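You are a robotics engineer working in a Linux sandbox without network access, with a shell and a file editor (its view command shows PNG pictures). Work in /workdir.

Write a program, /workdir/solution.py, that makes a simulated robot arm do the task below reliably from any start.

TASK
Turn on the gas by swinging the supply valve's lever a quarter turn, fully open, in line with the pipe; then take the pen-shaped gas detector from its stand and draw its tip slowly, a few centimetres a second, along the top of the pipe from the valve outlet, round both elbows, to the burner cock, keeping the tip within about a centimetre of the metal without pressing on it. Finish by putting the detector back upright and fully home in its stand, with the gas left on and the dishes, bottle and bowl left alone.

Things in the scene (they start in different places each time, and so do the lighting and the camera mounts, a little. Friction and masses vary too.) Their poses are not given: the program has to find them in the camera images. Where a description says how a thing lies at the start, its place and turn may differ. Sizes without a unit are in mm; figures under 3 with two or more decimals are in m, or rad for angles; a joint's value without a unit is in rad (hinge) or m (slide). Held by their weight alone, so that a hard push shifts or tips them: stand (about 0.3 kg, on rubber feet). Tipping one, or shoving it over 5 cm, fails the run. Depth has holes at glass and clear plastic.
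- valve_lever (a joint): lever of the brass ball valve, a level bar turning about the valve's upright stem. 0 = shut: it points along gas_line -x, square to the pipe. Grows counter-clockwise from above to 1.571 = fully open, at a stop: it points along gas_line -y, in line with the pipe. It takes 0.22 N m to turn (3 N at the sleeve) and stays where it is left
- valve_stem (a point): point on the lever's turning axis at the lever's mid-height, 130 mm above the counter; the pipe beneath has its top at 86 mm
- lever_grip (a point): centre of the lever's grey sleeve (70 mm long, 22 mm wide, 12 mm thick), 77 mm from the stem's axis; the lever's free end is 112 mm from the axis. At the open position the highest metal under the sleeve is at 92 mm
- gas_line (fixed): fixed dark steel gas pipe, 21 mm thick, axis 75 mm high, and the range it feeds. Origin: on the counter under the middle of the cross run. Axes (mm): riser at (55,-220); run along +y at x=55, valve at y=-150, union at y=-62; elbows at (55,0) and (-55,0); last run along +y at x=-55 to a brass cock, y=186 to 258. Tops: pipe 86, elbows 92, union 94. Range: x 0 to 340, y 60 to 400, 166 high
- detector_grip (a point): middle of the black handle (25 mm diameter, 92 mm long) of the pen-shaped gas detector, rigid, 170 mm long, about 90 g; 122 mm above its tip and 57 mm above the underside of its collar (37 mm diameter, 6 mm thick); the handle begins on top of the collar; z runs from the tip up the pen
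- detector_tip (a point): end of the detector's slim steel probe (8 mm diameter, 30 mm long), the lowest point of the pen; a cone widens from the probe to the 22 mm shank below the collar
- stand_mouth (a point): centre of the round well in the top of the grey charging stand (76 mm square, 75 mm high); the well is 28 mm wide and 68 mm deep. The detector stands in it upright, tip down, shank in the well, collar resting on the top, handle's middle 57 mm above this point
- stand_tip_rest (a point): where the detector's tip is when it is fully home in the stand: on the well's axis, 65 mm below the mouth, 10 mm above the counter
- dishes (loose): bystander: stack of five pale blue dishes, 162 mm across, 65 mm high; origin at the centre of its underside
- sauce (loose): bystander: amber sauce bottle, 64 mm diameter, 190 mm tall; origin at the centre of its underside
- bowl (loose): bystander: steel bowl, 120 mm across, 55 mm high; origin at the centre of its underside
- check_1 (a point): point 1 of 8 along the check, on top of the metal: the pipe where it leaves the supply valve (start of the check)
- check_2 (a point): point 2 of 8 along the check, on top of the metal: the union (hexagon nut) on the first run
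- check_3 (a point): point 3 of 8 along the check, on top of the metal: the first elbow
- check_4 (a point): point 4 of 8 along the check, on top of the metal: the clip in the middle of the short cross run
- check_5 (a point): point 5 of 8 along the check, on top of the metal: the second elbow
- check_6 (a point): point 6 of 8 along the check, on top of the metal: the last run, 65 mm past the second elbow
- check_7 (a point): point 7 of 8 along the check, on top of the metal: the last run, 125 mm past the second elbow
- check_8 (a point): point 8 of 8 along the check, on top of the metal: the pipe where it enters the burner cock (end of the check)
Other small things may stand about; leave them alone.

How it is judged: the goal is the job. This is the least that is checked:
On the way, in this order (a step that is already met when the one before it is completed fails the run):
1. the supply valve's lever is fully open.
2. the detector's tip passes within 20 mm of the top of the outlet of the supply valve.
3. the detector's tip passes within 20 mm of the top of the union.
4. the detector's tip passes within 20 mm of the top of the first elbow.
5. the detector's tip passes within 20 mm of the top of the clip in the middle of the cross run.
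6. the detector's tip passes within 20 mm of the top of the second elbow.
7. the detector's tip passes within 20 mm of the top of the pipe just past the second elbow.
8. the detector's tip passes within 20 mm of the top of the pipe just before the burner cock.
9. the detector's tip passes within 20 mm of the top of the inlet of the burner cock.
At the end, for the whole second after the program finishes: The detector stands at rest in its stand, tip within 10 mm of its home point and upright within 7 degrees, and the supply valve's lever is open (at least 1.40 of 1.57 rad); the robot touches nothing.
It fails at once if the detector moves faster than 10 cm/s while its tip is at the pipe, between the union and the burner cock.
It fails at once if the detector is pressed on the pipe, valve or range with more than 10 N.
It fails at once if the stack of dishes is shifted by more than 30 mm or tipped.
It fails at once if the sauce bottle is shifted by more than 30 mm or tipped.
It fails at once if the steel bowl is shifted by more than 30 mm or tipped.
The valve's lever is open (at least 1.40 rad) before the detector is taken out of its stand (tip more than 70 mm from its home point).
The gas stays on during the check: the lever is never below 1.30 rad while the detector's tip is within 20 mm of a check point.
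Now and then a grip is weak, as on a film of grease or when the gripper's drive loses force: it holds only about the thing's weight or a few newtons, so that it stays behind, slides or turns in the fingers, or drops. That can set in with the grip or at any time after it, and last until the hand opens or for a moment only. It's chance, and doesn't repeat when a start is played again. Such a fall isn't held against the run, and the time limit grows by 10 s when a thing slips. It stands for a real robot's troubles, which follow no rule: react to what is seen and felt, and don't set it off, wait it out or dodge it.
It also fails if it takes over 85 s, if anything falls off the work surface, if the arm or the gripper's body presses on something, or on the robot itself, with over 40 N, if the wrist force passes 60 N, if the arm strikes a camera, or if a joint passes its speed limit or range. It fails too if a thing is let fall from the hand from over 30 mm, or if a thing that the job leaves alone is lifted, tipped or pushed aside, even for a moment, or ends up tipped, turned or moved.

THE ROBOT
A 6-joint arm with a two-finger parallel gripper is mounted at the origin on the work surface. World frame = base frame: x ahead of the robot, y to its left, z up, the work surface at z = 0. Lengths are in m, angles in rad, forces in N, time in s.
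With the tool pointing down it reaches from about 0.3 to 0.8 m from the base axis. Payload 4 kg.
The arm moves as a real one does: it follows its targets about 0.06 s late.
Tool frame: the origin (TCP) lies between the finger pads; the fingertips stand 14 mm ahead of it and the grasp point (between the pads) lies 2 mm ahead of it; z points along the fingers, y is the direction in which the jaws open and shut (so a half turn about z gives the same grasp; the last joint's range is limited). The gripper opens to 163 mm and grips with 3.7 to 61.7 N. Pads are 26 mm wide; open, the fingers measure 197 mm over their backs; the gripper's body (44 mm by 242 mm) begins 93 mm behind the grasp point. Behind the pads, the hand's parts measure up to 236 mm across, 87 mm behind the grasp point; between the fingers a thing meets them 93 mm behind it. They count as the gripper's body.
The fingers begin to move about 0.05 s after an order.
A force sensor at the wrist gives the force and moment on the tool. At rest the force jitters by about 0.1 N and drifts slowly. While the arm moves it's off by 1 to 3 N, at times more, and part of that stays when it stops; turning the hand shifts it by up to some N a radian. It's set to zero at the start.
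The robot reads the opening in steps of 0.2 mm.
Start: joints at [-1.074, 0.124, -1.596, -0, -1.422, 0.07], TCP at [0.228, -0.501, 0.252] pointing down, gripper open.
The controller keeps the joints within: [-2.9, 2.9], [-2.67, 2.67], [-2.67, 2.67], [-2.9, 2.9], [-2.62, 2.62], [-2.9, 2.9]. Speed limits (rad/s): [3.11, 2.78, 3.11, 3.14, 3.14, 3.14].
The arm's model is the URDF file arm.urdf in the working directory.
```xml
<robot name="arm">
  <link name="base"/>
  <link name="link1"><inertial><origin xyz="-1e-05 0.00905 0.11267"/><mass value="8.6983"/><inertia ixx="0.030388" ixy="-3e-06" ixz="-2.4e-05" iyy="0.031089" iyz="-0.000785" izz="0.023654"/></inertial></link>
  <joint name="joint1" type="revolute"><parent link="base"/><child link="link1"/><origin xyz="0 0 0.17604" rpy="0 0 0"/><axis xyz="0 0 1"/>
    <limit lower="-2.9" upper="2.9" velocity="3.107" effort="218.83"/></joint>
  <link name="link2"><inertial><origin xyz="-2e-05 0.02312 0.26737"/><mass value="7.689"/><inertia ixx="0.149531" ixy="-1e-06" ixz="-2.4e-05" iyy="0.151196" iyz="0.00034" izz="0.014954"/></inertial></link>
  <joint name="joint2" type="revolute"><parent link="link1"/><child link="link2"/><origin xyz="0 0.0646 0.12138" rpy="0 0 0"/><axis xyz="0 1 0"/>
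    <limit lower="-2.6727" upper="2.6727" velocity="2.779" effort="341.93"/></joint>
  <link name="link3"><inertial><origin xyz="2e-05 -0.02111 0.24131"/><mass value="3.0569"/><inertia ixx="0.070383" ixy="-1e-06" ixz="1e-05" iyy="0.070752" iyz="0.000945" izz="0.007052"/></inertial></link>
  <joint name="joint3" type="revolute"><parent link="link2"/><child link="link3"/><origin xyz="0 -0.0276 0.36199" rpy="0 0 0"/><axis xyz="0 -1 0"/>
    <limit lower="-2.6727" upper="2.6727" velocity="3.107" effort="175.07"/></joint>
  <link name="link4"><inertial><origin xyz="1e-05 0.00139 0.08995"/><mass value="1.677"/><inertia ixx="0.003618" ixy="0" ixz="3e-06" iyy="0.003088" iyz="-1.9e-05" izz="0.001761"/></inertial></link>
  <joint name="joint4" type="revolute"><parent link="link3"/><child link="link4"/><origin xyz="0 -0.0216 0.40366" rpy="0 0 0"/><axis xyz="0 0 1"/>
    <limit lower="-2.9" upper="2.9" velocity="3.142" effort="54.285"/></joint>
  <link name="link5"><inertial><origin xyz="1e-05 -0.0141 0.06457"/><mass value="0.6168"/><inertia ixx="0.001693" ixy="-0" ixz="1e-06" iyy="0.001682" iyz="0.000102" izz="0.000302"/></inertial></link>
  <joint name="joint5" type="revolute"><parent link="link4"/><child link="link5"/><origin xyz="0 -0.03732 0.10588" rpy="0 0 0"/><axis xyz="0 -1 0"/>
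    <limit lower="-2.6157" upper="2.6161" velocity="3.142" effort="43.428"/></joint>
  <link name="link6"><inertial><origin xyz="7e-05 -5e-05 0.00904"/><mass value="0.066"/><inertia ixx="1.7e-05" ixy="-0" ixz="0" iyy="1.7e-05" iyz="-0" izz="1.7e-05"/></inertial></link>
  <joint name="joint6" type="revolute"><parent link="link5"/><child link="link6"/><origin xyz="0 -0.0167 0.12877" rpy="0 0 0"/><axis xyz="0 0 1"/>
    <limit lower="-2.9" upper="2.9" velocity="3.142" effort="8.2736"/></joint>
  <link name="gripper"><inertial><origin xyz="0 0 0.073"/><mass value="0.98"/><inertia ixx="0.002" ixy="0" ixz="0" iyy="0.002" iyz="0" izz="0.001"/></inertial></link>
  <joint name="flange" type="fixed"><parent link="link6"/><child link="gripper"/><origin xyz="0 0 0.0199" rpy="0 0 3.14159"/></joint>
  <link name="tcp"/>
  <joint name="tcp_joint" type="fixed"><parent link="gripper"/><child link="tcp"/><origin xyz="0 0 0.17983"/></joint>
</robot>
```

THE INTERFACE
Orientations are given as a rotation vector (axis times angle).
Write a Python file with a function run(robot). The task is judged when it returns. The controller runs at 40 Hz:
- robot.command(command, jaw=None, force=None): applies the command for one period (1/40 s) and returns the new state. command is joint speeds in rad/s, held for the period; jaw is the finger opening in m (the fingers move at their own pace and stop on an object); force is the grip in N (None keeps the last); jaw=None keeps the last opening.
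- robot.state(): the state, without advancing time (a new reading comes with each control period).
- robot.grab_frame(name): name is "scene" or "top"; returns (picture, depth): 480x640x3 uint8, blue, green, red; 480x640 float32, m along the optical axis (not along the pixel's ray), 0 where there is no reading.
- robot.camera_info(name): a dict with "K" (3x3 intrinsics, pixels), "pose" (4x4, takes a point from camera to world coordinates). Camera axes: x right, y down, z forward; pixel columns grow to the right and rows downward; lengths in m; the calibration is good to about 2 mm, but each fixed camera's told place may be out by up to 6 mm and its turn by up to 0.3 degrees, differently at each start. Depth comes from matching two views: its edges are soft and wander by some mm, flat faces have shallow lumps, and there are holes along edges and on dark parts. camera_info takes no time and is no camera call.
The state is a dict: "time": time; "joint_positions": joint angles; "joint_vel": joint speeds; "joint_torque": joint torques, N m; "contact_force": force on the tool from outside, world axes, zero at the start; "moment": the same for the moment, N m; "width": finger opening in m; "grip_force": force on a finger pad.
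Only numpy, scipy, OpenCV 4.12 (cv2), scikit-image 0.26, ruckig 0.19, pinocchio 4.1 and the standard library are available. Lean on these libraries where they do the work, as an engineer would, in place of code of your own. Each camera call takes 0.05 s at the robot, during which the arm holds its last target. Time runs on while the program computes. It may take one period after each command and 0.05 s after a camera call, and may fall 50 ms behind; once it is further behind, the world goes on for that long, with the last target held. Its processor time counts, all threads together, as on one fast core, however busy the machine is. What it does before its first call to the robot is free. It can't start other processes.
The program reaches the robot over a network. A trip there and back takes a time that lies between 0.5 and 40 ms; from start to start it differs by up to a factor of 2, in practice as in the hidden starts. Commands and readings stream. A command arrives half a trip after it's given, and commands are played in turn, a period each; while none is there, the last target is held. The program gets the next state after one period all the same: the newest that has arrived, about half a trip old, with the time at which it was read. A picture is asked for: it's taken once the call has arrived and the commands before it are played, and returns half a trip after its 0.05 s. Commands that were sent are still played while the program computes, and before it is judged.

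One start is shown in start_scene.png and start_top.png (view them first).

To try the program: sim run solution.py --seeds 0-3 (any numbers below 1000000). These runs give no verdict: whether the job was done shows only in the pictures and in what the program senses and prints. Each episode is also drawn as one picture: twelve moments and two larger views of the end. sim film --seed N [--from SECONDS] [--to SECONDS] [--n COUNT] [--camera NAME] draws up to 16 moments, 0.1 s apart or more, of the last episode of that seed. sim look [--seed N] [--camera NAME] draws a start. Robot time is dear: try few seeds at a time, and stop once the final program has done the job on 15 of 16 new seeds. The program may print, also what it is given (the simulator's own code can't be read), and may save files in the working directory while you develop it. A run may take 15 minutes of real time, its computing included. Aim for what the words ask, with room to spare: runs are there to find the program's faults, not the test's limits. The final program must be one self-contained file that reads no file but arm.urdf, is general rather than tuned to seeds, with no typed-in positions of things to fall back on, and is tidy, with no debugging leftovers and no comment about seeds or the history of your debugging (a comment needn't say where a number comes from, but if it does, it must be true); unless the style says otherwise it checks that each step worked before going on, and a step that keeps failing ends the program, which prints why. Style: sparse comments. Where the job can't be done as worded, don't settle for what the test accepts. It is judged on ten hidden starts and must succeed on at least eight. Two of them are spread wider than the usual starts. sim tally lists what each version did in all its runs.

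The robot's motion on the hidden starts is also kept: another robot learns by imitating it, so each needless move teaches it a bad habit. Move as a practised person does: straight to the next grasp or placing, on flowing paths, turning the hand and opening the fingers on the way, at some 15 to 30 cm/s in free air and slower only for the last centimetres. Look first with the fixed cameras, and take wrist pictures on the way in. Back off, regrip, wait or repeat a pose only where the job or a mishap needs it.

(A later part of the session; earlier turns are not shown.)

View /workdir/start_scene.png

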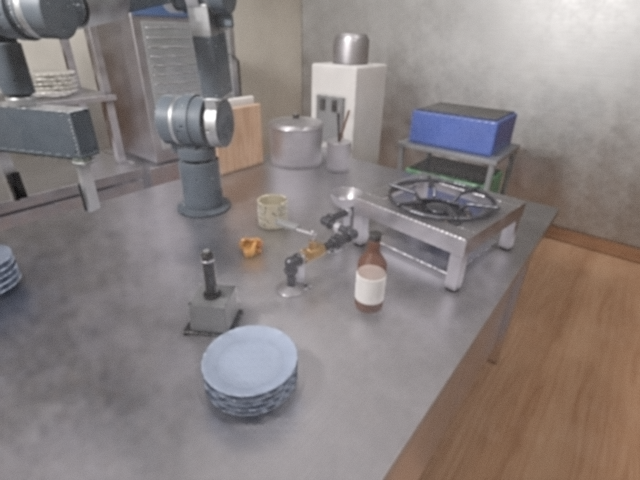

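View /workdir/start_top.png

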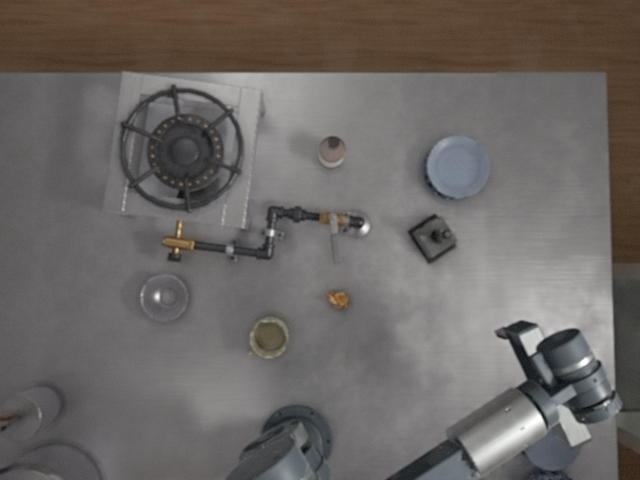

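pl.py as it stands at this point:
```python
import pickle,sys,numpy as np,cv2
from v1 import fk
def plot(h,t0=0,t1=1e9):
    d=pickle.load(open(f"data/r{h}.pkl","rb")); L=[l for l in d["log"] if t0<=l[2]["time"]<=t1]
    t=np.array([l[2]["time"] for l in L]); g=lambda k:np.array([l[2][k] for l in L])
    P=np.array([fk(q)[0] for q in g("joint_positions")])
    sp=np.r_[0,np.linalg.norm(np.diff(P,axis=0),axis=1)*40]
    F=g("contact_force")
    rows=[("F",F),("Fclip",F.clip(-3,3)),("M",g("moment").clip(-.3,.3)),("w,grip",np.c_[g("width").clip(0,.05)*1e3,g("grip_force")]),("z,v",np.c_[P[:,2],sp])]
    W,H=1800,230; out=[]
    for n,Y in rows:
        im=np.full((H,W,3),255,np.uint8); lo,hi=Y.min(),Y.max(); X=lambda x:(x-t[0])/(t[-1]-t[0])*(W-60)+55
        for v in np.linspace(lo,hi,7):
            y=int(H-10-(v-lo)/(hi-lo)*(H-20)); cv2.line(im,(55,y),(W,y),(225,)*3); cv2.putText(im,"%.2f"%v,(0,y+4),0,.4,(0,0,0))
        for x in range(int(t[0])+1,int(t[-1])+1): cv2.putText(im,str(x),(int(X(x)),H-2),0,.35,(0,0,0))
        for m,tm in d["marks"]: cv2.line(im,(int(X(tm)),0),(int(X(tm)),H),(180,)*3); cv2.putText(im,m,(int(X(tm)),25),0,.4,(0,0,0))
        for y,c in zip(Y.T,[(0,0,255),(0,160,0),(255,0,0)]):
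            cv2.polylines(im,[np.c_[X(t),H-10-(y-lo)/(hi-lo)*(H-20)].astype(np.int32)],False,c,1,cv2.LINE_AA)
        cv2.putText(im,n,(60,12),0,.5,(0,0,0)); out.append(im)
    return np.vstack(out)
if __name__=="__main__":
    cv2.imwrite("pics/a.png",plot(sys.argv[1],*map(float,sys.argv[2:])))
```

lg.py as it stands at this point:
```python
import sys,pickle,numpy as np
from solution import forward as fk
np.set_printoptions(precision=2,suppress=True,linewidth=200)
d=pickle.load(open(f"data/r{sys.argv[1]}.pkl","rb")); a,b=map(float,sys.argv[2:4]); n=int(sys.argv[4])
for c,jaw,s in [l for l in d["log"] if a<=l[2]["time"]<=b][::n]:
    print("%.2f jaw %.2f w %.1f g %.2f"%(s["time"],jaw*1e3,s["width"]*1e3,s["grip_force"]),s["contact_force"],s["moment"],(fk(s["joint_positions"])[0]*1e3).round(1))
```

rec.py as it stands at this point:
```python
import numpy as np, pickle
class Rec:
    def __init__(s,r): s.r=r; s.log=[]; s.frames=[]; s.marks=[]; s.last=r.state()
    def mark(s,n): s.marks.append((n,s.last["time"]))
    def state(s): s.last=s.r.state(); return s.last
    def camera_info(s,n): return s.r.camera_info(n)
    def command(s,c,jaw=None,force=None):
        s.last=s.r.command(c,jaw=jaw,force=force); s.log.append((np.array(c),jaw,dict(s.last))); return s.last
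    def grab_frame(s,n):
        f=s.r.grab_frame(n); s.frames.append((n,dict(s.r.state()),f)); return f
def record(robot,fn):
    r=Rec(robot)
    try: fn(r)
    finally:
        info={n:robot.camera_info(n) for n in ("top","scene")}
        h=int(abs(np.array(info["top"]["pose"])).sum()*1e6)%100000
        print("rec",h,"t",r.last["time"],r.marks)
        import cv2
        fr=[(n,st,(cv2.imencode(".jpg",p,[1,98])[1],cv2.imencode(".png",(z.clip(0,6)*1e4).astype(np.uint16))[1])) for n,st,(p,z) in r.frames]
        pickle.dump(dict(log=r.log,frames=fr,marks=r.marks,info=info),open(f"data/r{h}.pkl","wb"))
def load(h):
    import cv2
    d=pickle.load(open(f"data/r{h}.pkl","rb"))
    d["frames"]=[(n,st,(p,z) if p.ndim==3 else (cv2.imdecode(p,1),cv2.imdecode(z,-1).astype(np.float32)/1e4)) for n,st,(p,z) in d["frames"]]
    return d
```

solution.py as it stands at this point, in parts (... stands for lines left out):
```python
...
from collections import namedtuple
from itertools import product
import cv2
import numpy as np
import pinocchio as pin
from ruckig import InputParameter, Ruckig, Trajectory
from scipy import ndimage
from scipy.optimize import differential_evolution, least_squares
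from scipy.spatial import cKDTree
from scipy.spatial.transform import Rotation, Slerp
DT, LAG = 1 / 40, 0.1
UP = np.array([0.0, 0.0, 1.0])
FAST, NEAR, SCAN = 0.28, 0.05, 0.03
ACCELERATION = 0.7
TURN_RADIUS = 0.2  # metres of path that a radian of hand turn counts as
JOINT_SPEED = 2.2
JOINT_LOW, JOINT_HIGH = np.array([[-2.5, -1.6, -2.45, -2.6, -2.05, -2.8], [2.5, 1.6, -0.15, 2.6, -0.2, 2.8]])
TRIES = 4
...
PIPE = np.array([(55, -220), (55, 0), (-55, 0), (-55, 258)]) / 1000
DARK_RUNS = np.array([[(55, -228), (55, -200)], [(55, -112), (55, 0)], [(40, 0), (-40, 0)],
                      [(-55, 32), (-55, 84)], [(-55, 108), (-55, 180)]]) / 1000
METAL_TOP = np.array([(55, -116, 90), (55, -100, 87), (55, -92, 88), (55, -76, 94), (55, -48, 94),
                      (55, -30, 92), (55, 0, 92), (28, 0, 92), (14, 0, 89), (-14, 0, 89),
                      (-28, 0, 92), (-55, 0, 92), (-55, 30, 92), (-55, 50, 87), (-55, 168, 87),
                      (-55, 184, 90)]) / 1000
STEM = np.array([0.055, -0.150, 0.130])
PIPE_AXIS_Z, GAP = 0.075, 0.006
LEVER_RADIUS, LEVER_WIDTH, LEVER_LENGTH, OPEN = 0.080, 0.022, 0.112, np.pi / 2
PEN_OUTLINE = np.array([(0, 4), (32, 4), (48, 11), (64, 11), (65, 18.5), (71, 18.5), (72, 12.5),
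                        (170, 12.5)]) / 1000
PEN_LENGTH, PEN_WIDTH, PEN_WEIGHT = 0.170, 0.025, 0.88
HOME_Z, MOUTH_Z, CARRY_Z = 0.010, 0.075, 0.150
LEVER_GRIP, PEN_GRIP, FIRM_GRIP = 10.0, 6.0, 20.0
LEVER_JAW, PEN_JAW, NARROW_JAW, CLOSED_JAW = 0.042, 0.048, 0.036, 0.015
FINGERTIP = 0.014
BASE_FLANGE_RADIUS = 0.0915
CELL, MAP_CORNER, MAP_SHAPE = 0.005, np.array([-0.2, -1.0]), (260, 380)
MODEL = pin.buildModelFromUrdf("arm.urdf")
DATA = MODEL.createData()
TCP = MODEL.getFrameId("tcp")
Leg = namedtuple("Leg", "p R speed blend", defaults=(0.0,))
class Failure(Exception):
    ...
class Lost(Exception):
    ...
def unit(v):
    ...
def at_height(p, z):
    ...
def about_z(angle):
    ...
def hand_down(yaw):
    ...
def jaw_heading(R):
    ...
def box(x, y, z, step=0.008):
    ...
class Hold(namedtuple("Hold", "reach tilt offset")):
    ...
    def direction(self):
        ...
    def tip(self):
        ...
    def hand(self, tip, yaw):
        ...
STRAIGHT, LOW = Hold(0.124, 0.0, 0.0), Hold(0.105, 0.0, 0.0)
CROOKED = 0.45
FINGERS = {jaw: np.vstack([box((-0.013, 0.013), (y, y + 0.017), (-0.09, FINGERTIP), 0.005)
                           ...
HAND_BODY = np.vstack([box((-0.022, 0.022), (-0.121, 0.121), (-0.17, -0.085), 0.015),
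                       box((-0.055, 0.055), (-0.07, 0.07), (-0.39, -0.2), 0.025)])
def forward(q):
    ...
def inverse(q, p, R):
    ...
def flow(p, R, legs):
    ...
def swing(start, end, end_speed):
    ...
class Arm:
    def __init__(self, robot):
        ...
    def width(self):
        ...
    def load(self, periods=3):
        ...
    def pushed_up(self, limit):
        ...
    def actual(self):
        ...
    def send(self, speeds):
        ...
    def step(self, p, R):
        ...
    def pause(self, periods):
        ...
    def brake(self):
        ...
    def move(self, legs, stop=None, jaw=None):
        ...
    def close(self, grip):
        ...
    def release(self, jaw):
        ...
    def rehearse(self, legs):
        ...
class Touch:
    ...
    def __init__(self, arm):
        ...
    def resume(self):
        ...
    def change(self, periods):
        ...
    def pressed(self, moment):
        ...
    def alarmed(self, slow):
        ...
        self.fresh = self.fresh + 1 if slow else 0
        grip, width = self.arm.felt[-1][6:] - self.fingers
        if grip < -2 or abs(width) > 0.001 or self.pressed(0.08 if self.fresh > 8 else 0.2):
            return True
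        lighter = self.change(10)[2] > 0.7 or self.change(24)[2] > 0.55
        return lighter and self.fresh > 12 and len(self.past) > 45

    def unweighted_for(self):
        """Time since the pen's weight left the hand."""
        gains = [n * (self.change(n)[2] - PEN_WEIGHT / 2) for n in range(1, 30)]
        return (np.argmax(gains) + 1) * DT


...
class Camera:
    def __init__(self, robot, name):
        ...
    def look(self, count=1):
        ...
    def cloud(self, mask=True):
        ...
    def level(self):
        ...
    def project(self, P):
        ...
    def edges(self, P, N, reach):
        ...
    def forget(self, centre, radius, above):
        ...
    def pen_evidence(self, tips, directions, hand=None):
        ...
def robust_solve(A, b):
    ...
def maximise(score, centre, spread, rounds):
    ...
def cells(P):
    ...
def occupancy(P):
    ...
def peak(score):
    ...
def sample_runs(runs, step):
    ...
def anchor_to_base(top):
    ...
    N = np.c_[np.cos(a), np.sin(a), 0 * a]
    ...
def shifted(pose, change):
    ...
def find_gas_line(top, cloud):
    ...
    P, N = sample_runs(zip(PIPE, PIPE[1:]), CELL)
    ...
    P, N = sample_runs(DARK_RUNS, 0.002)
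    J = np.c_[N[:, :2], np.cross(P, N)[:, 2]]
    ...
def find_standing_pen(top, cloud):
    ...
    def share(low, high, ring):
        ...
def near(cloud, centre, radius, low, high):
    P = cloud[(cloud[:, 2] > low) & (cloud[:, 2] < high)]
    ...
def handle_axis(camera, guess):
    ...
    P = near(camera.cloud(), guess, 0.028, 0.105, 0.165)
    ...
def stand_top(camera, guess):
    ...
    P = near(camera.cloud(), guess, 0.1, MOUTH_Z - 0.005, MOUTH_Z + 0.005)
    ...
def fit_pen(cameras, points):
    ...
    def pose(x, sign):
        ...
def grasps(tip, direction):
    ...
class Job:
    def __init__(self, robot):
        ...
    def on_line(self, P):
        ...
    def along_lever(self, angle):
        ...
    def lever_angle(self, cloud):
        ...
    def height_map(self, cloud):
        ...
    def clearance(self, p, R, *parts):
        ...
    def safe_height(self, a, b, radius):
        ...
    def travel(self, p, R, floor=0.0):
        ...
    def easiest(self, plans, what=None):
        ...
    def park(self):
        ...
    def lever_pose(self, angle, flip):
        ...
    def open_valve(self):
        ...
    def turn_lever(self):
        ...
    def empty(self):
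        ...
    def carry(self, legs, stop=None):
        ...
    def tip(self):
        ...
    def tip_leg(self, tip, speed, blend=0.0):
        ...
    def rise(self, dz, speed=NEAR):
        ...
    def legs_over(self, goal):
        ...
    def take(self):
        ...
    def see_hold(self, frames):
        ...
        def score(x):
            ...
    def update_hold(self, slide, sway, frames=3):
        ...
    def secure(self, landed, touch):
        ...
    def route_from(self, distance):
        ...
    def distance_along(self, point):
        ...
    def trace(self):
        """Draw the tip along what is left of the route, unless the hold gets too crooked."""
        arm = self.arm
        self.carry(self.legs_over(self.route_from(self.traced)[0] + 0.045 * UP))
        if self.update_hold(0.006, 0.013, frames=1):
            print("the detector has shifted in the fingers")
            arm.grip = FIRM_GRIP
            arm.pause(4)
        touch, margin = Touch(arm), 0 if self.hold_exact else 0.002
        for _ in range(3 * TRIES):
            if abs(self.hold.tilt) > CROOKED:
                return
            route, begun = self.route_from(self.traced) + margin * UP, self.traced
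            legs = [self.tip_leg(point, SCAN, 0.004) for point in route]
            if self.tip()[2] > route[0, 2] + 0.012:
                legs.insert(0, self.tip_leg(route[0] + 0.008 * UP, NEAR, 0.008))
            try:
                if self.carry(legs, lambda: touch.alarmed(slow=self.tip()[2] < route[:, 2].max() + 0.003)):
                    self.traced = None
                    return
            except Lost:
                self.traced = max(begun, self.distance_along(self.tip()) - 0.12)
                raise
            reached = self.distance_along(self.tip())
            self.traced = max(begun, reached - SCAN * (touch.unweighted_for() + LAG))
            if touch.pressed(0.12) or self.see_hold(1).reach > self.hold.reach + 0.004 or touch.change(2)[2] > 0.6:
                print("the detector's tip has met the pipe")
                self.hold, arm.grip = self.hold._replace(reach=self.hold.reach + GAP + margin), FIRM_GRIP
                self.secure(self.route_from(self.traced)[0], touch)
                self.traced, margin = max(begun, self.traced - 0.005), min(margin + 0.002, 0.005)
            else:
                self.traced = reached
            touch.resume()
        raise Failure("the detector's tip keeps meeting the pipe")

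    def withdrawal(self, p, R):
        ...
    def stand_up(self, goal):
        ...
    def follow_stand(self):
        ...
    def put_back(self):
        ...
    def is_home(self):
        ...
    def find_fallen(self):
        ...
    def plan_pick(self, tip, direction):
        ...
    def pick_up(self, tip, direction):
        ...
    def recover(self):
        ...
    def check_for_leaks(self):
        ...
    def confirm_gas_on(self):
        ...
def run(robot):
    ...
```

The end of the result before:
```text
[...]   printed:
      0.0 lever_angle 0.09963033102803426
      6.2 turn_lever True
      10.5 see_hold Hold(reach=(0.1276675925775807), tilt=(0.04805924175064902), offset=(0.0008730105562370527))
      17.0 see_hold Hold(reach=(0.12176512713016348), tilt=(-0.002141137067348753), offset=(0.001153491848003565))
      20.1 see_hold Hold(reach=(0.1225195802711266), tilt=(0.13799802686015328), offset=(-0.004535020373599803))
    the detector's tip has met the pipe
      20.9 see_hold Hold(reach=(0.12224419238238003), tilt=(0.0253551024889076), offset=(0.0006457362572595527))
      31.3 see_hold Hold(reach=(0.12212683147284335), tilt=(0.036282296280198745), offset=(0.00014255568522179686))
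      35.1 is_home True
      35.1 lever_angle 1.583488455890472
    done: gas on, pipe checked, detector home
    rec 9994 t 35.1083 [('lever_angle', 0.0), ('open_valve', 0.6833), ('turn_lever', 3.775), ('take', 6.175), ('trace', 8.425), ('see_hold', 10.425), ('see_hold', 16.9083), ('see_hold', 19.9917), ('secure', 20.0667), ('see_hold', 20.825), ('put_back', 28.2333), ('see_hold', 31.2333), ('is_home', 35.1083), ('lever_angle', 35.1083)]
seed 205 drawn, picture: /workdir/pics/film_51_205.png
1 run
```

```bash
cd /workdir; python pl.py 9994 10 29; python lg.py 9994 19.3 20.4 1
```

View /workdir/pics/a.png

```text
19.32 jaw 15.00 w 24.6 g 5.98 [-0.14  0.5  -1.23] [-0.  0. -0.] [569.8   0.1 223.4]
19.34 jaw 15.00 w 24.6 g 5.98 [-0.1   0.4  -1.52] [ 0.    0.01 -0.  ] [569.1   0.3 223.4]
19.37 jaw 15.00 w 24.6 g 5.98 [-0.07 -0.09 -1.37] [-0.    0.01 -0.  ] [568.3   0.4 223.4]
19.39 jaw 15.00 w 24.6 g 5.98 [-0.33 -0.38 -1.59] [-0.01  0.01 -0.01] [567.6   0.5 223.4]
19.42 jaw 15.00 w 24.6 g 5.98 [ 0.18 -0.09 -1.33] [-0.01  0.01 -0.01] [566.8   0.7 223.4]
19.44 jaw 15.00 w 24.6 g 5.98 [-0.31 -0.15 -1.32] [-0.    0.01 -0.  ] [566.1   0.8 223.4]
19.47 jaw 15.00 w 24.6 g 5.98 [-0.03  0.41 -1.36] [-0.    0.01 -0.01] [565.4   1.  223.4]
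19.49 jaw 15.00 w 24.6 g 5.98 [ 0.17  0.26 -0.99] [-0.01  0.01 -0.01] [564.7   1.2 223.4]
19.52 jaw 15.00 w 24.6 g 5.98 [ 0.04 -0.02 -1.15] [-0.02  0.02  0.  ] [564.    1.4 223.4]
19.54 jaw 15.00 w 24.6 g 5.98 [ 0.   -0.07 -1.56] [-0.02  0.01  0.01] [563.3   1.8 223.4]
19.57 jaw 15.00 w 24.6 g 5.98 [ 0.13 -0.5  -1.46] [-0.02  0.02  0.01] [562.7   2.2 223.4]
19.59 jaw 15.00 w 24.6 g 5.98 [-0.43 -1.01 -1.72] [-0.02  0.02  0.  ] [562.3   2.7 223.5]
19.62 jaw 15.00 w 24.6 g 5.98 [-0.3  -0.73 -1.39] [-0.01  0.03  0.  ] [561.9   3.4 223.5]
19.64 jaw 15.00 w 24.6 g 5.98 [-0.41 -0.23 -0.97] [-0.    0.02 -0.  ] [561.7   4.1 223.6]
19.67 jaw 15.00 w 24.6 g 5.98 [-0.69  0.07 -0.91] [0.01 0.03 0.  ] [561.7   4.9 223.7]
19.69 jaw 15.00 w 24.6 g 5.98 [ 0.33  0.06 -0.51] [-0.  0.  0.] [561.7   5.7 223.7]
19.72 jaw 15.00 w 24.6 g 5.98 [-0.08 -0.3  -1.17] [-0.01  0.    0.  ] [561.7   6.4 223.7]
19.74 jaw 15.00 w 24.6 g 5.98 [ 0.34  0.3  -0.56] [-0.   -0.01 -0.01] [561.7   7.2 223.7]
19.77 jaw 15.00 w 24.6 g 5.98 [ 0.26  0.67 -0.58] [0.01 0.   0.  ] [561.7   8.  223.6]
19.79 jaw 15.00 w 24.6 g 5.98 [ 0.11  0.43 -0.02] [-0.  0.  0.] [561.7   8.8 223.6]
19.82 jaw 15.00 w 24.6 g 5.98 [-0.61  0.32 -0.6 ] [ 0.    0.03 -0.01] [561.7   9.5 223.4]
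19.84 jaw 15.00 w 24.6 g 5.98 [-0.24  0.63 -0.47] [-0.    0.03 -0.  ] [561.7  10.2 223.2]
19.87 jaw 15.00 w 24.6 g 5.98 [ 0.44  0.52 -0.51] [-0.    0.02  0.  ] [561.7  11.  223.1]
19.89 jaw 15.00 w 24.6 g 5.98 [ 0.27  0.53 -0.43] [-0.    0.01  0.  ] [561.9  11.7 222.9]
19.92 jaw 15.00 w 24.6 g 5.98 [ 0.01 -0.16 -0.1 ] [-0.01  0.02 -0.  ] [562.1  12.5 222.9]
19.94 jaw 15.00 w 24.6 g 5.98 [0.07 0.13 0.19] [-0.    0.01 -0.01] [562.4  13.2 222.8]
19.97 jaw 15.00 w 24.6 g 5.98 [ 0.04 -0.18  0.04] [ 0.    0.02 -0.  ] [562.7  13.9 222.8]
19.99 jaw 15.00 w 24.6 g 5.98 [-0.17  0.15 -0.59] [ 0.    0.01 -0.  ] [563.   14.7 222.9]
20.02 jaw 15.00 w 24.6 g 5.98 [-0.19  0.64 -0.54] [0.01 0.   0.  ] [563.3  15.4 222.9]
20.04 jaw 15.00 w 24.6 g 5.98 [-0.15  0.19 -0.04] [ 0.04  0.   -0.01] [563.6  16.1 223. ]
20.07 jaw 15.00 w 24.6 g 5.98 [ 0.14  0.33 -0.53] [ 0.04 -0.01  0.  ] [563.8  16.6 223. ]
20.18 jaw 15.00 w 24.6 g 5.98 [ 0.08 -0.02 -1.14] [ 0.01 -0.01  0.01] [564.1  16.9 223.1]
20.20 jaw 15.00 w 24.4 g 19.99 [ 0.48  0.12 -1.24] [-0.01 -0.05 -0.  ] [564.1  16.9 223.1]
20.23 jaw 15.00 w 24.4 g 19.97 [ 0.35  0.19 -1.37] [ 0.    0.01 -0.  ] [564.1  16.9 223.1]
20.25 jaw 15.00 w 24.4 g 19.97 [ 0.17 -0.04 -1.2 ] [ 0. -0. -0.] [564.1  16.9 223.1]
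20.27 jaw 15.00 w 24.4 g 19.97 [ 0.28 -0.01 -1.27] [ 0. -0. -0.] [564.1  16.9 223.1]
20.30 jaw 15.00 w 24.4 g 19.97 [-0.01  0.02 -1.37] [-0.  0.  0.] [564.1  16.9 223.1]
20.32 jaw 15.00 w 24.4 g 19.97 [-0.04  0.17 -1.32] [-0.    0.02  0.  ] [564.2  16.9 223.2]
20.35 jaw 15.00 w 24.4 g 19.97 [ 0.33  0.16 -1.54] [ 0.   -0.01 -0.01] [564.2  16.9 223.3]
20.38 jaw 15.00 w 24.4 g 19.97 [ 0.31  0.53 -1.32] [ 0.02 -0.03  0.  ] [564.2  16.9 223.6]
20.40 jaw 15.00 w 24.4 g 19.97 [ 0.33  0.81 -1.48] [ 0.02  0.01 -0.  ] [563.9  16.7 224.1]
```

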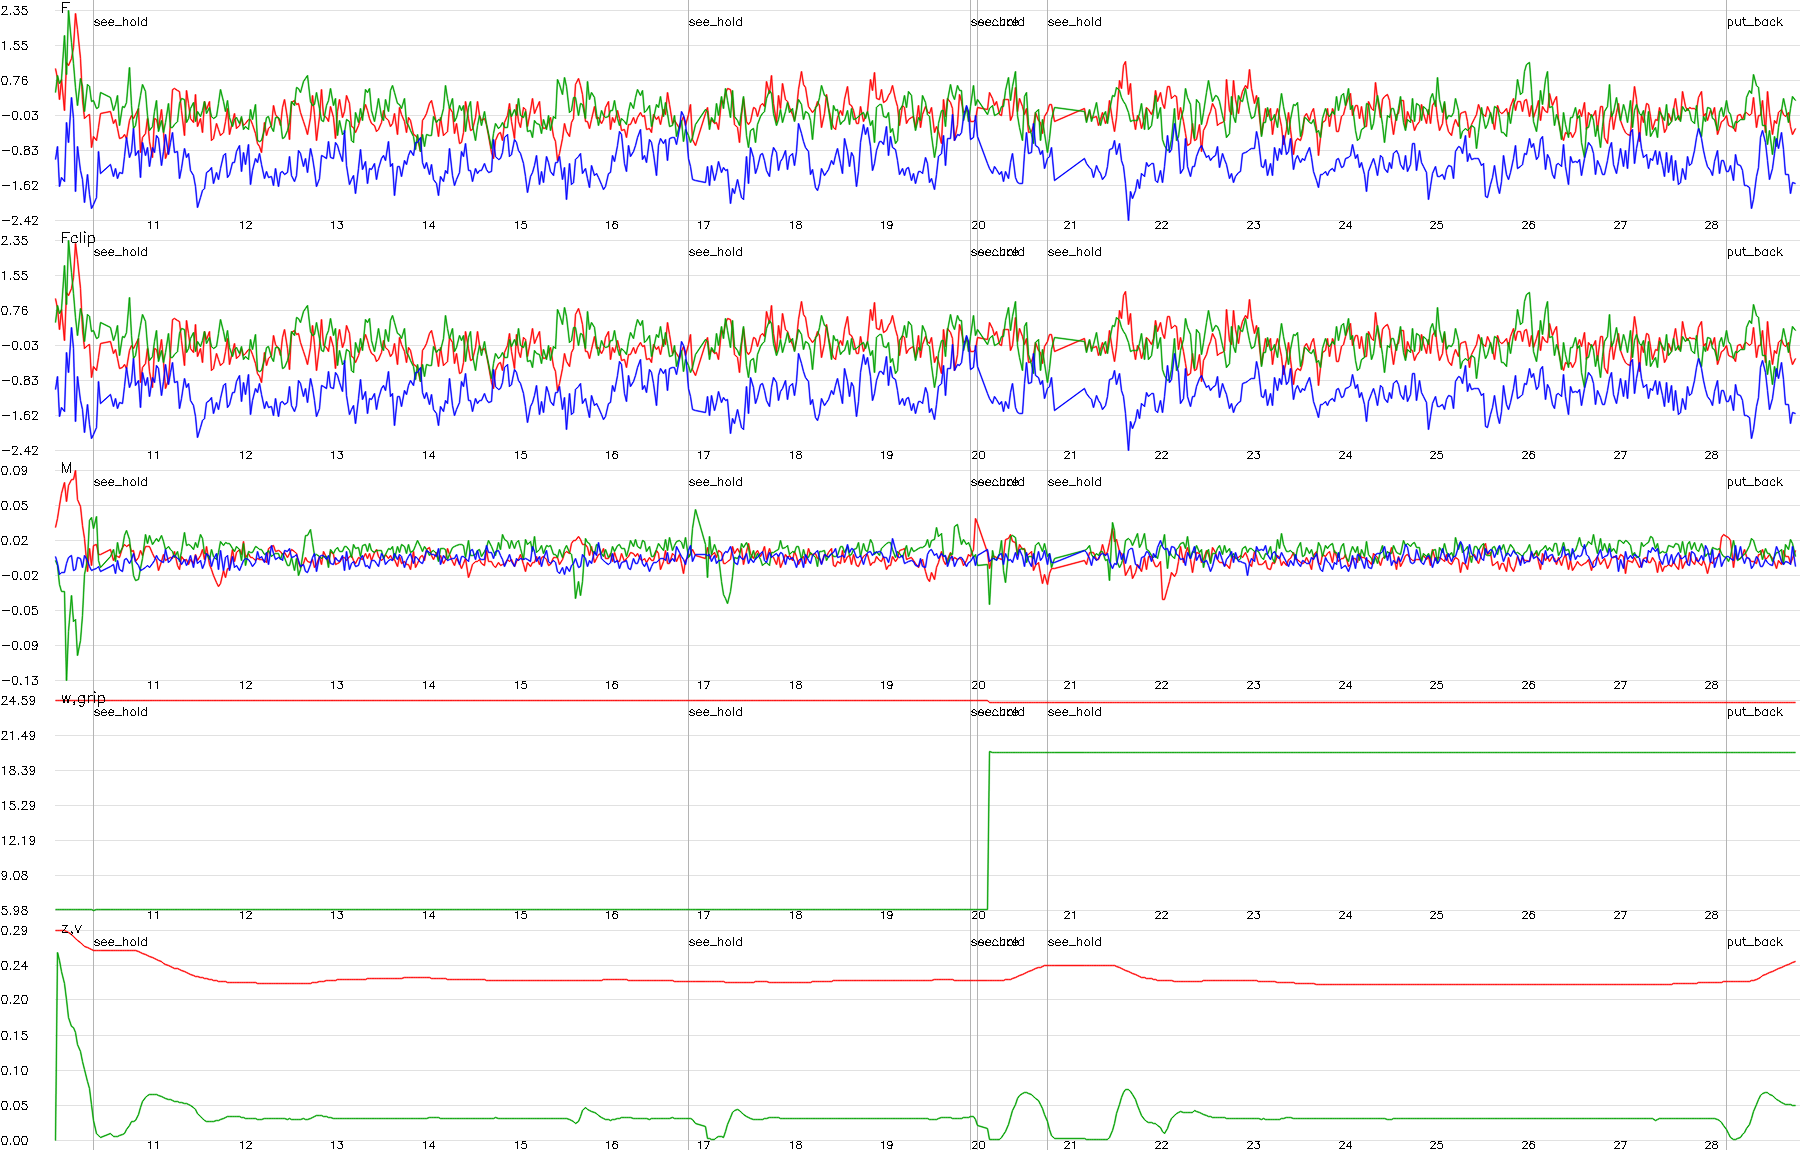

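```bash
cd /workdir; python - <<'E'
s=open("solution.py").read()
def rep(a,b):
    global s
    assert s.count(a)==1,(s.count(a),a); s=s.replace(a,b)
rep("self.hold.reach + 0.004 or touch.change(2)[2] > 0.6:","self.hold.reach + 0.005 or touch.unweighted():")
rep('''    def unweighted_for(self):''','''    def unweighted(self):
        """Whether the pen's weight is missing, judged at rest where the sensor is quiet."""
        self.arm.pause(3)
        return self.change(2)[2] > 0.55

    def unweighted_for(self):''')
open("solution.py","w").write(s)
E
sim run solution.py --seeds 300-307 | grep -v 'drawn\|printed'
```

```text
seed 300: ran (33.03 s, 0.4 s of it while the program computed)
  peaks (forces smoothed over 0.04 s; joint_speed as a share of its limit): {'wrist_N': 24.56, 'joint_speed': 0.43}
    done: gas on, pipe checked, detector home
seed 301: ran (33.79 s, 0.43 s of it while the program computed)
  peaks (forces smoothed over 0.04 s; joint_speed as a share of its limit): {'wrist_N': 18.36, 'joint_speed': 0.42}
    done: gas on, pipe checked, detector home
seed 302: ran (35.2 s, 0.36 s of it while the program computed)
  peaks (forces smoothed over 0.04 s; joint_speed as a share of its limit): {'wrist_N': 21.55, 'joint_speed': 0.42}
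    done: gas on, pipe checked, detector home
seed 303: ran (34.23 s, 0.37 s of it while the program computed)
  peaks (forces smoothed over 0.04 s; joint_speed as a share of its limit): {'wrist_N': 18.39, 'joint_speed': 0.43}
    done: gas on, pipe checked, detector home
seed 304: ran (36.42 s, 0.39 s of it while the program computed)
  peaks (forces smoothed over 0.04 s; joint_speed as a share of its limit): {'wrist_N': 23.07, 'joint_speed': 0.42}
    the detector is not in the hand
    done: gas on, pipe checked, detector home
seed 305: ran (32.04 s, 0.42 s of it while the program computed)
  peaks (forces smoothed over 0.04 s; joint_speed as a share of its limit): {'wrist_N': 15.1, 'joint_speed': 0.42}
    done: gas on, pipe checked, detector home
seed 306: ran (36.38 s, 0.36 s of it while the program computed)
  peaks (forces smoothed over 0.04 s; joint_speed as a share of its limit): {'wrist_N': 19.59, 'joint_speed': 0.42}
    the detector is not in the hand
    done: gas on, pipe checked, detector home
seed 307: ran (34.28 s, 0.39 s of it while the program computed)
  peaks (forces smoothed over 0.04 s; joint_speed as a share of its limit): {'wrist_N': 14.97, 'joint_speed': 0.41}
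    done: gas on, pipe checked, detector home
8 run
```

```bash
cd /workdir; sim run solution.py --seeds 308-315 | grep -v 'drawn\|printed'; sim film --seed 304 --from 8 --to 14 --n 8;  sim film --seed 306 --from 8 --to 14 --n 8; python - <<'E'
import cv2,glob,numpy as np,os
last=lambda p:max(glob.glob(p),key=os.path.getmtime)
L=[cv2.imread(last(f"pics/film_*_{k}.png"))[675:] for k in range(300,316)]
L=[cv2.resize(np.hstack([a[50:380,60:560],a[60:390,700:1130]]),None,fx=.7,fy=.7,interpolation=cv2.INTER_AREA) for a in L]; L+=[0*L[0]]*2
cv2.imwrite("pics/a.png",np.vstack([np.hstack(L[i:i+3]) for i in range(0,18,3)]))
cv2.imwrite("pics/b.png",np.vstack([cv2.imread(last(f"pics/part_*_{k}.png")) for k in (304,306)]))
E
```

View /workdir/pics/a.png

View /workdir/pics/b.png

```text
seed 308: ran (32.96 s, 0.43 s of it while the program computed)
  peaks (forces smoothed over 0.04 s; joint_speed as a share of its limit): {'wrist_N': 15.25, 'joint_speed': 0.42}
    done: gas on, pipe checked, detector home
seed 309: ran (34.95 s, 0.37 s of it while the program computed)
  peaks (forces smoothed over 0.04 s; joint_speed as a share of its limit): {'wrist_N': 21.05, 'joint_speed': 0.42}
    done: gas on, pipe checked, detector home
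seed 310: ran (35.02 s, 0.38 s of it while the program computed)
  peaks (forces smoothed over 0.04 s; joint_speed as a share of its limit): {'wrist_N': 19.13, 'joint_speed': 0.43}
    done: gas on, pipe checked, detector home
seed 311: ran (34.29 s, 0.38 s of it while the program computed)
  peaks (forces smoothed over 0.04 s; joint_speed as a share of its limit): {'wrist_N': 17.71, 'joint_speed': 0.43}
    done: gas on, pipe checked, detector home
seed 312: ran (35.13 s, 0.3 s of it while the program computed)
  peaks (forces smoothed over 0.04 s; joint_speed as a share of its limit): {'wrist_N': 24.02, 'joint_speed': 0.43}
    done: gas on, pipe checked, detector home
seed 313: ran (34.11 s, 0.25 s of it while the program computed)
  peaks (forces smoothed over 0.04 s; joint_speed as a share of its limit): {'wrist_N': 20.0, 'joint_speed': 0.42}
    done: gas on, pipe checked, detector home
seed 314: ran (35.43 s, 0.37 s of it while the program computed)
  peaks (forces smoothed over 0.04 s; joint_speed as a share of its limit): {'wrist_N': 14.61, 'joint_speed': 0.43}
    done: gas on, pipe checked, detector home
seed 315: ran (36.73 s, 0.3 s of it while the program computed)
  peaks (forces smoothed over 0.04 s; joint_speed as a share of its limit): {'wrist_N': 21.4, 'joint_speed': 0.44}
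    done: gas on, pipe checked, detector home
8 run
picture: /workdir/pics/part_7_304.png
picture: /workdir/pics/part_8_306.png
```

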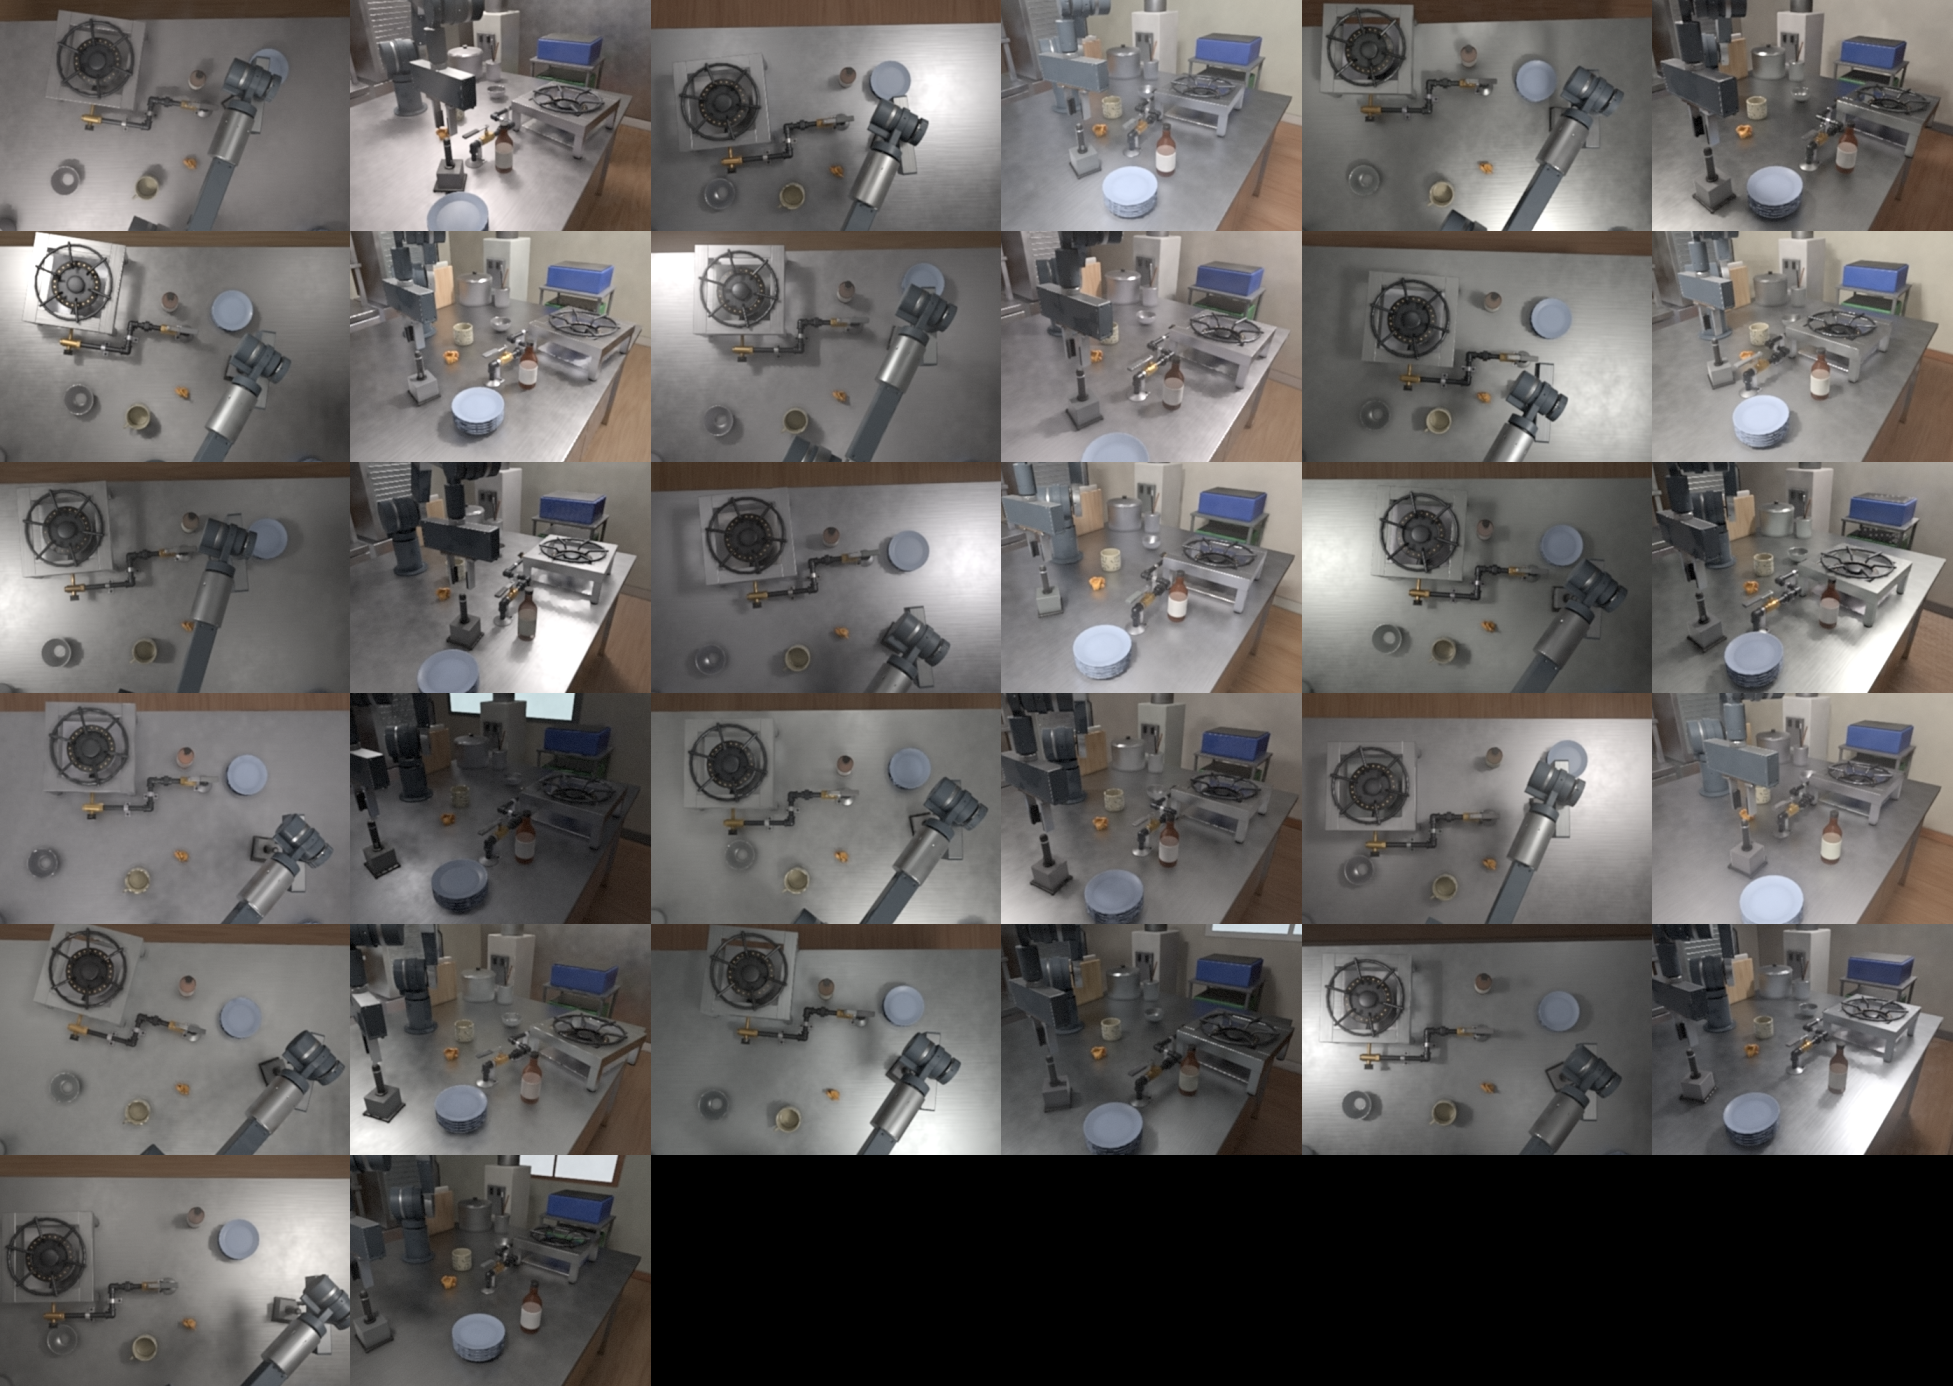

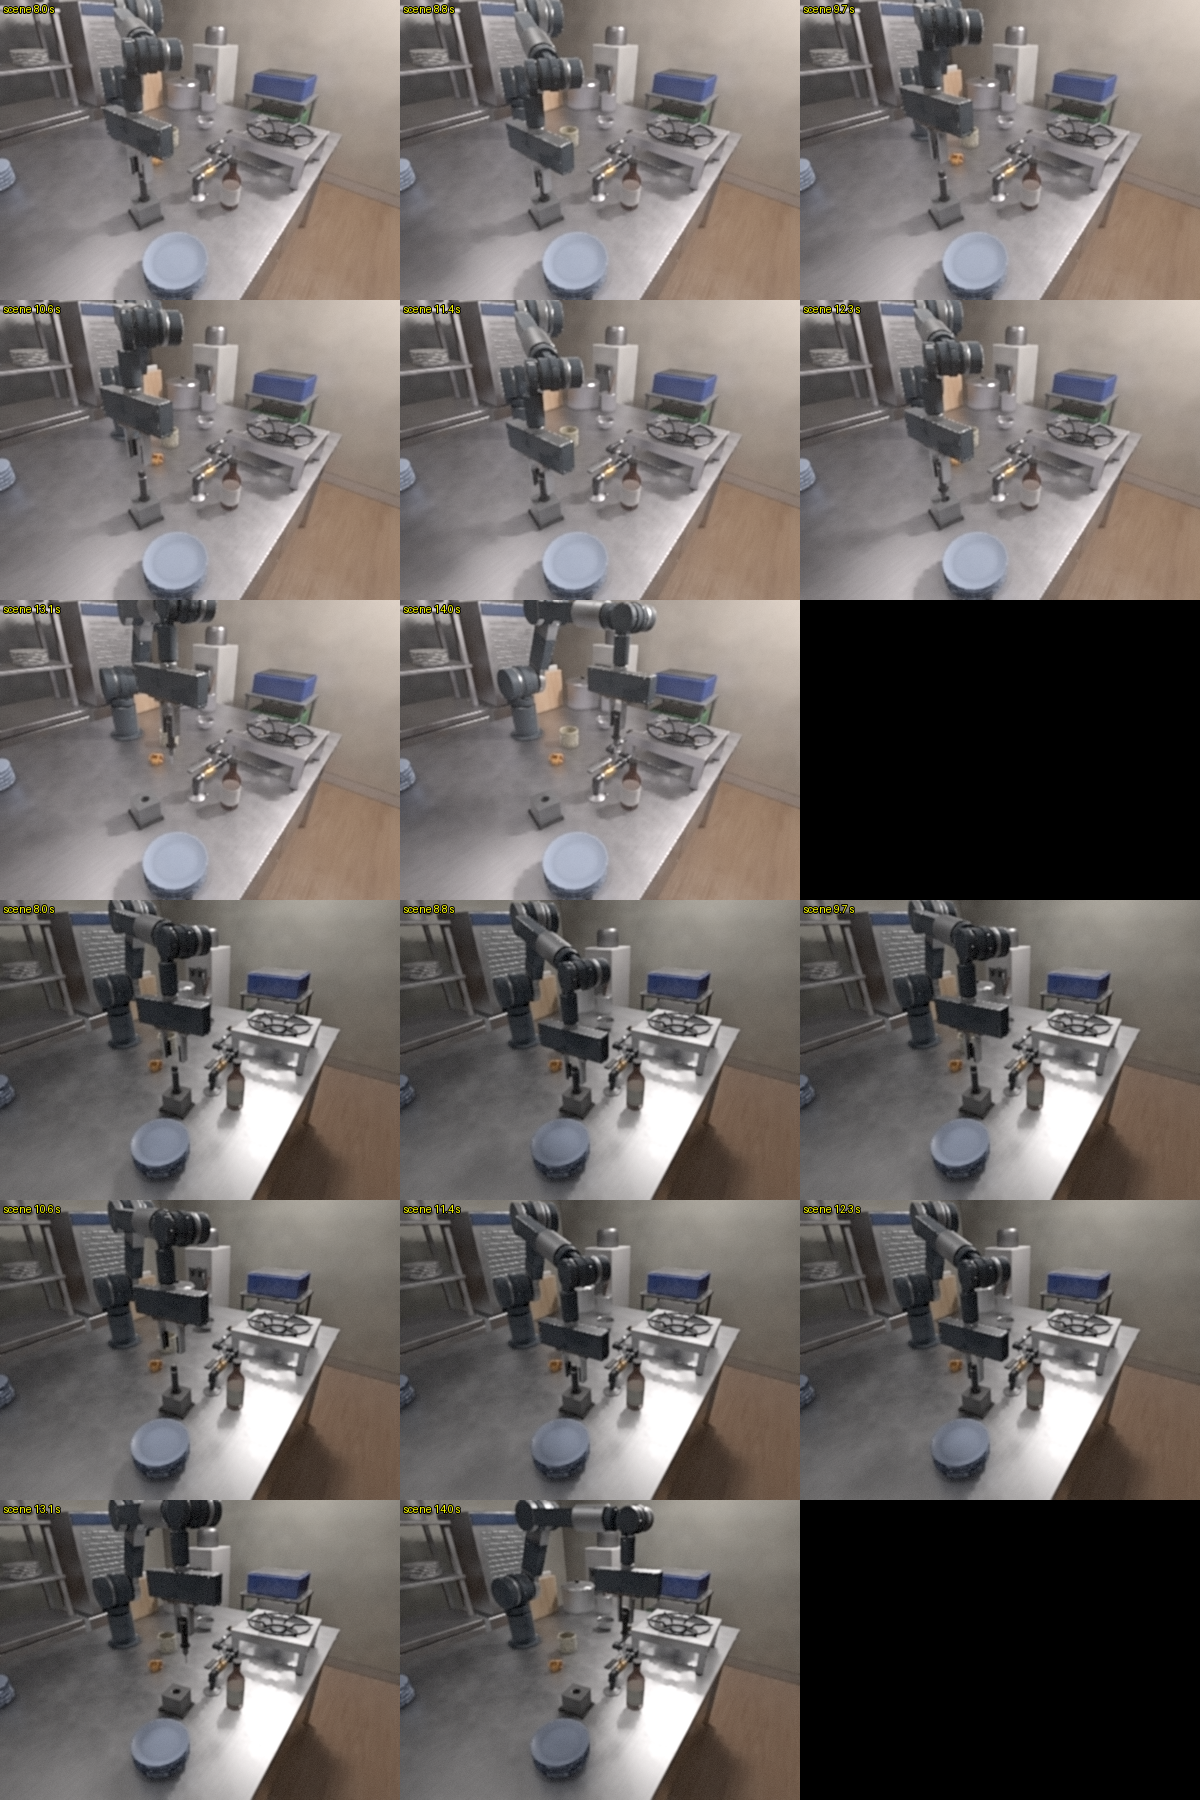

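```bash
cd /workdir; mkdir -p dev; mv cap.* v.py v1.py v2.py p1.py p2.py o?.py off.py mock*.py t?.py tr.py pl.py lg.py fr.py ns.py rec.py scen.json data dev/; rm -rf __pycache__; python - <<'E'
import ast,re
s=open("solution.py").read(); t=ast.parse(s)
names={n.name for n in ast.walk(t) if isinstance(n,(ast.FunctionDef,ast.ClassDef))}|set(re.findall(r"\b[A-Z_]{3,}\b",s))
print("used once:",[n for n in names if len(re.findall(rf"\b{n}\b",s))<2])
E
grep -n 'open(\|seed\|debug' solution.py; ls; sim tally solution.py | tail -20
```

```text
used once: ['BORDER_CONSTANT', 'MORPH_ELLIPSE', 'INTER_CUBIC', 'LOCAL_WORLD_ALIGNED']
arm.urdf
dev
pics
solution.py
start_scene.png
start_top.png
version 1, cap.py: 12 runs, on seeds 0-11; peak wrist force 0 N, highest fall 0 mm, largest shift of a thing to be left alone 0 mm
version 2, t1.py: 2 runs, on seeds 0-1; peak wrist force 25 N, highest fall 0 mm, largest shift of a thing to be left alone 0 mm
version 3, t2.py: 5 runs, on seeds 2-5,205; peak wrist force 23 N, highest fall 0 mm, largest shift of a thing to be left alone 0 mm
version 4, t3.py: 3 runs, on seeds 6-8; peak wrist force 22 N, highest fall 121 mm, largest shift of a thing to be left alone 0 mm
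version 5, t3.py: 1 runs, on seeds 9; peak wrist force 17 N, highest fall 41 mm, largest shift of a thing to be left alone 0 mm
version 6, t3.py: 3 runs, on seeds 2-3,7; peak wrist force 25 N, highest fall 133 mm, largest shift of a thing to be left alone 0 mm
version 7, t3.py: 4 runs, on seeds 0-1,10-11; peak wrist force 61 N, highest fall 96 mm, largest shift of a thing to be left alone 16 mm
version 8, solution.py: 12 runs, on seeds 100-111; peak wrist force 25 N, highest fall 0 mm, largest shift of a thing to be left alone 0 mm
version 9, t4.py: 1 runs, on seeds 0; peak wrist force 21 N, highest fall 76 mm, largest shift of a thing to be left alone 0 mm
version 10, solution.py: 8 runs, on seeds 200-207; peak wrist force 29 N, highest fall 0 mm, largest shift of a thing to be left alone 0 mm
version 11, solution.py as it stands: 16 runs, on seeds 300-315; peak wrist force 25 N, highest fall 2 mm, largest shift of a thing to be left alone 0 mm
mv: cannot stat 'tr.py': No such file or directory
```

```bash
cd /workdir/dev; PYTHONDONTWRITEBYTECODE=1 python - <<'E'
import rec,cv2,numpy as np
d=rec.load(1807); T=[(s["time"],p) for n,s,(p,z) in d["frames"] if n=="top"]; print([round(t,1) for t,_ in T])
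L=[cv2.resize(T[i][1][120:400,140:480],None,fx=1.9,fy=1.9,interpolation=2) for i in (0,4,-1)]
cv2.imwrite("../pics/a.png",np.hstack(L))
E
```

View /workdir/pics/a.png

```text
[0.1, 0.2, 0.2, 15.6, 15.6, 15.7, 55.7]
```

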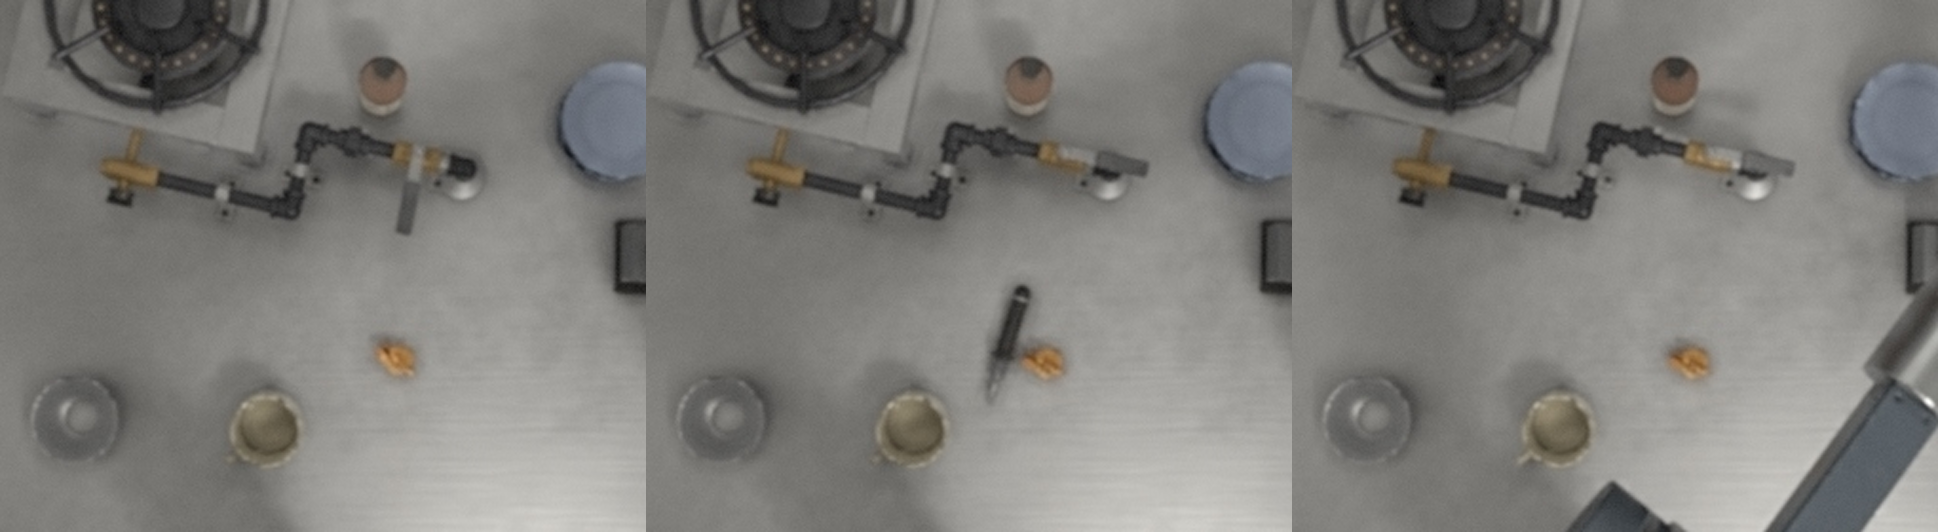

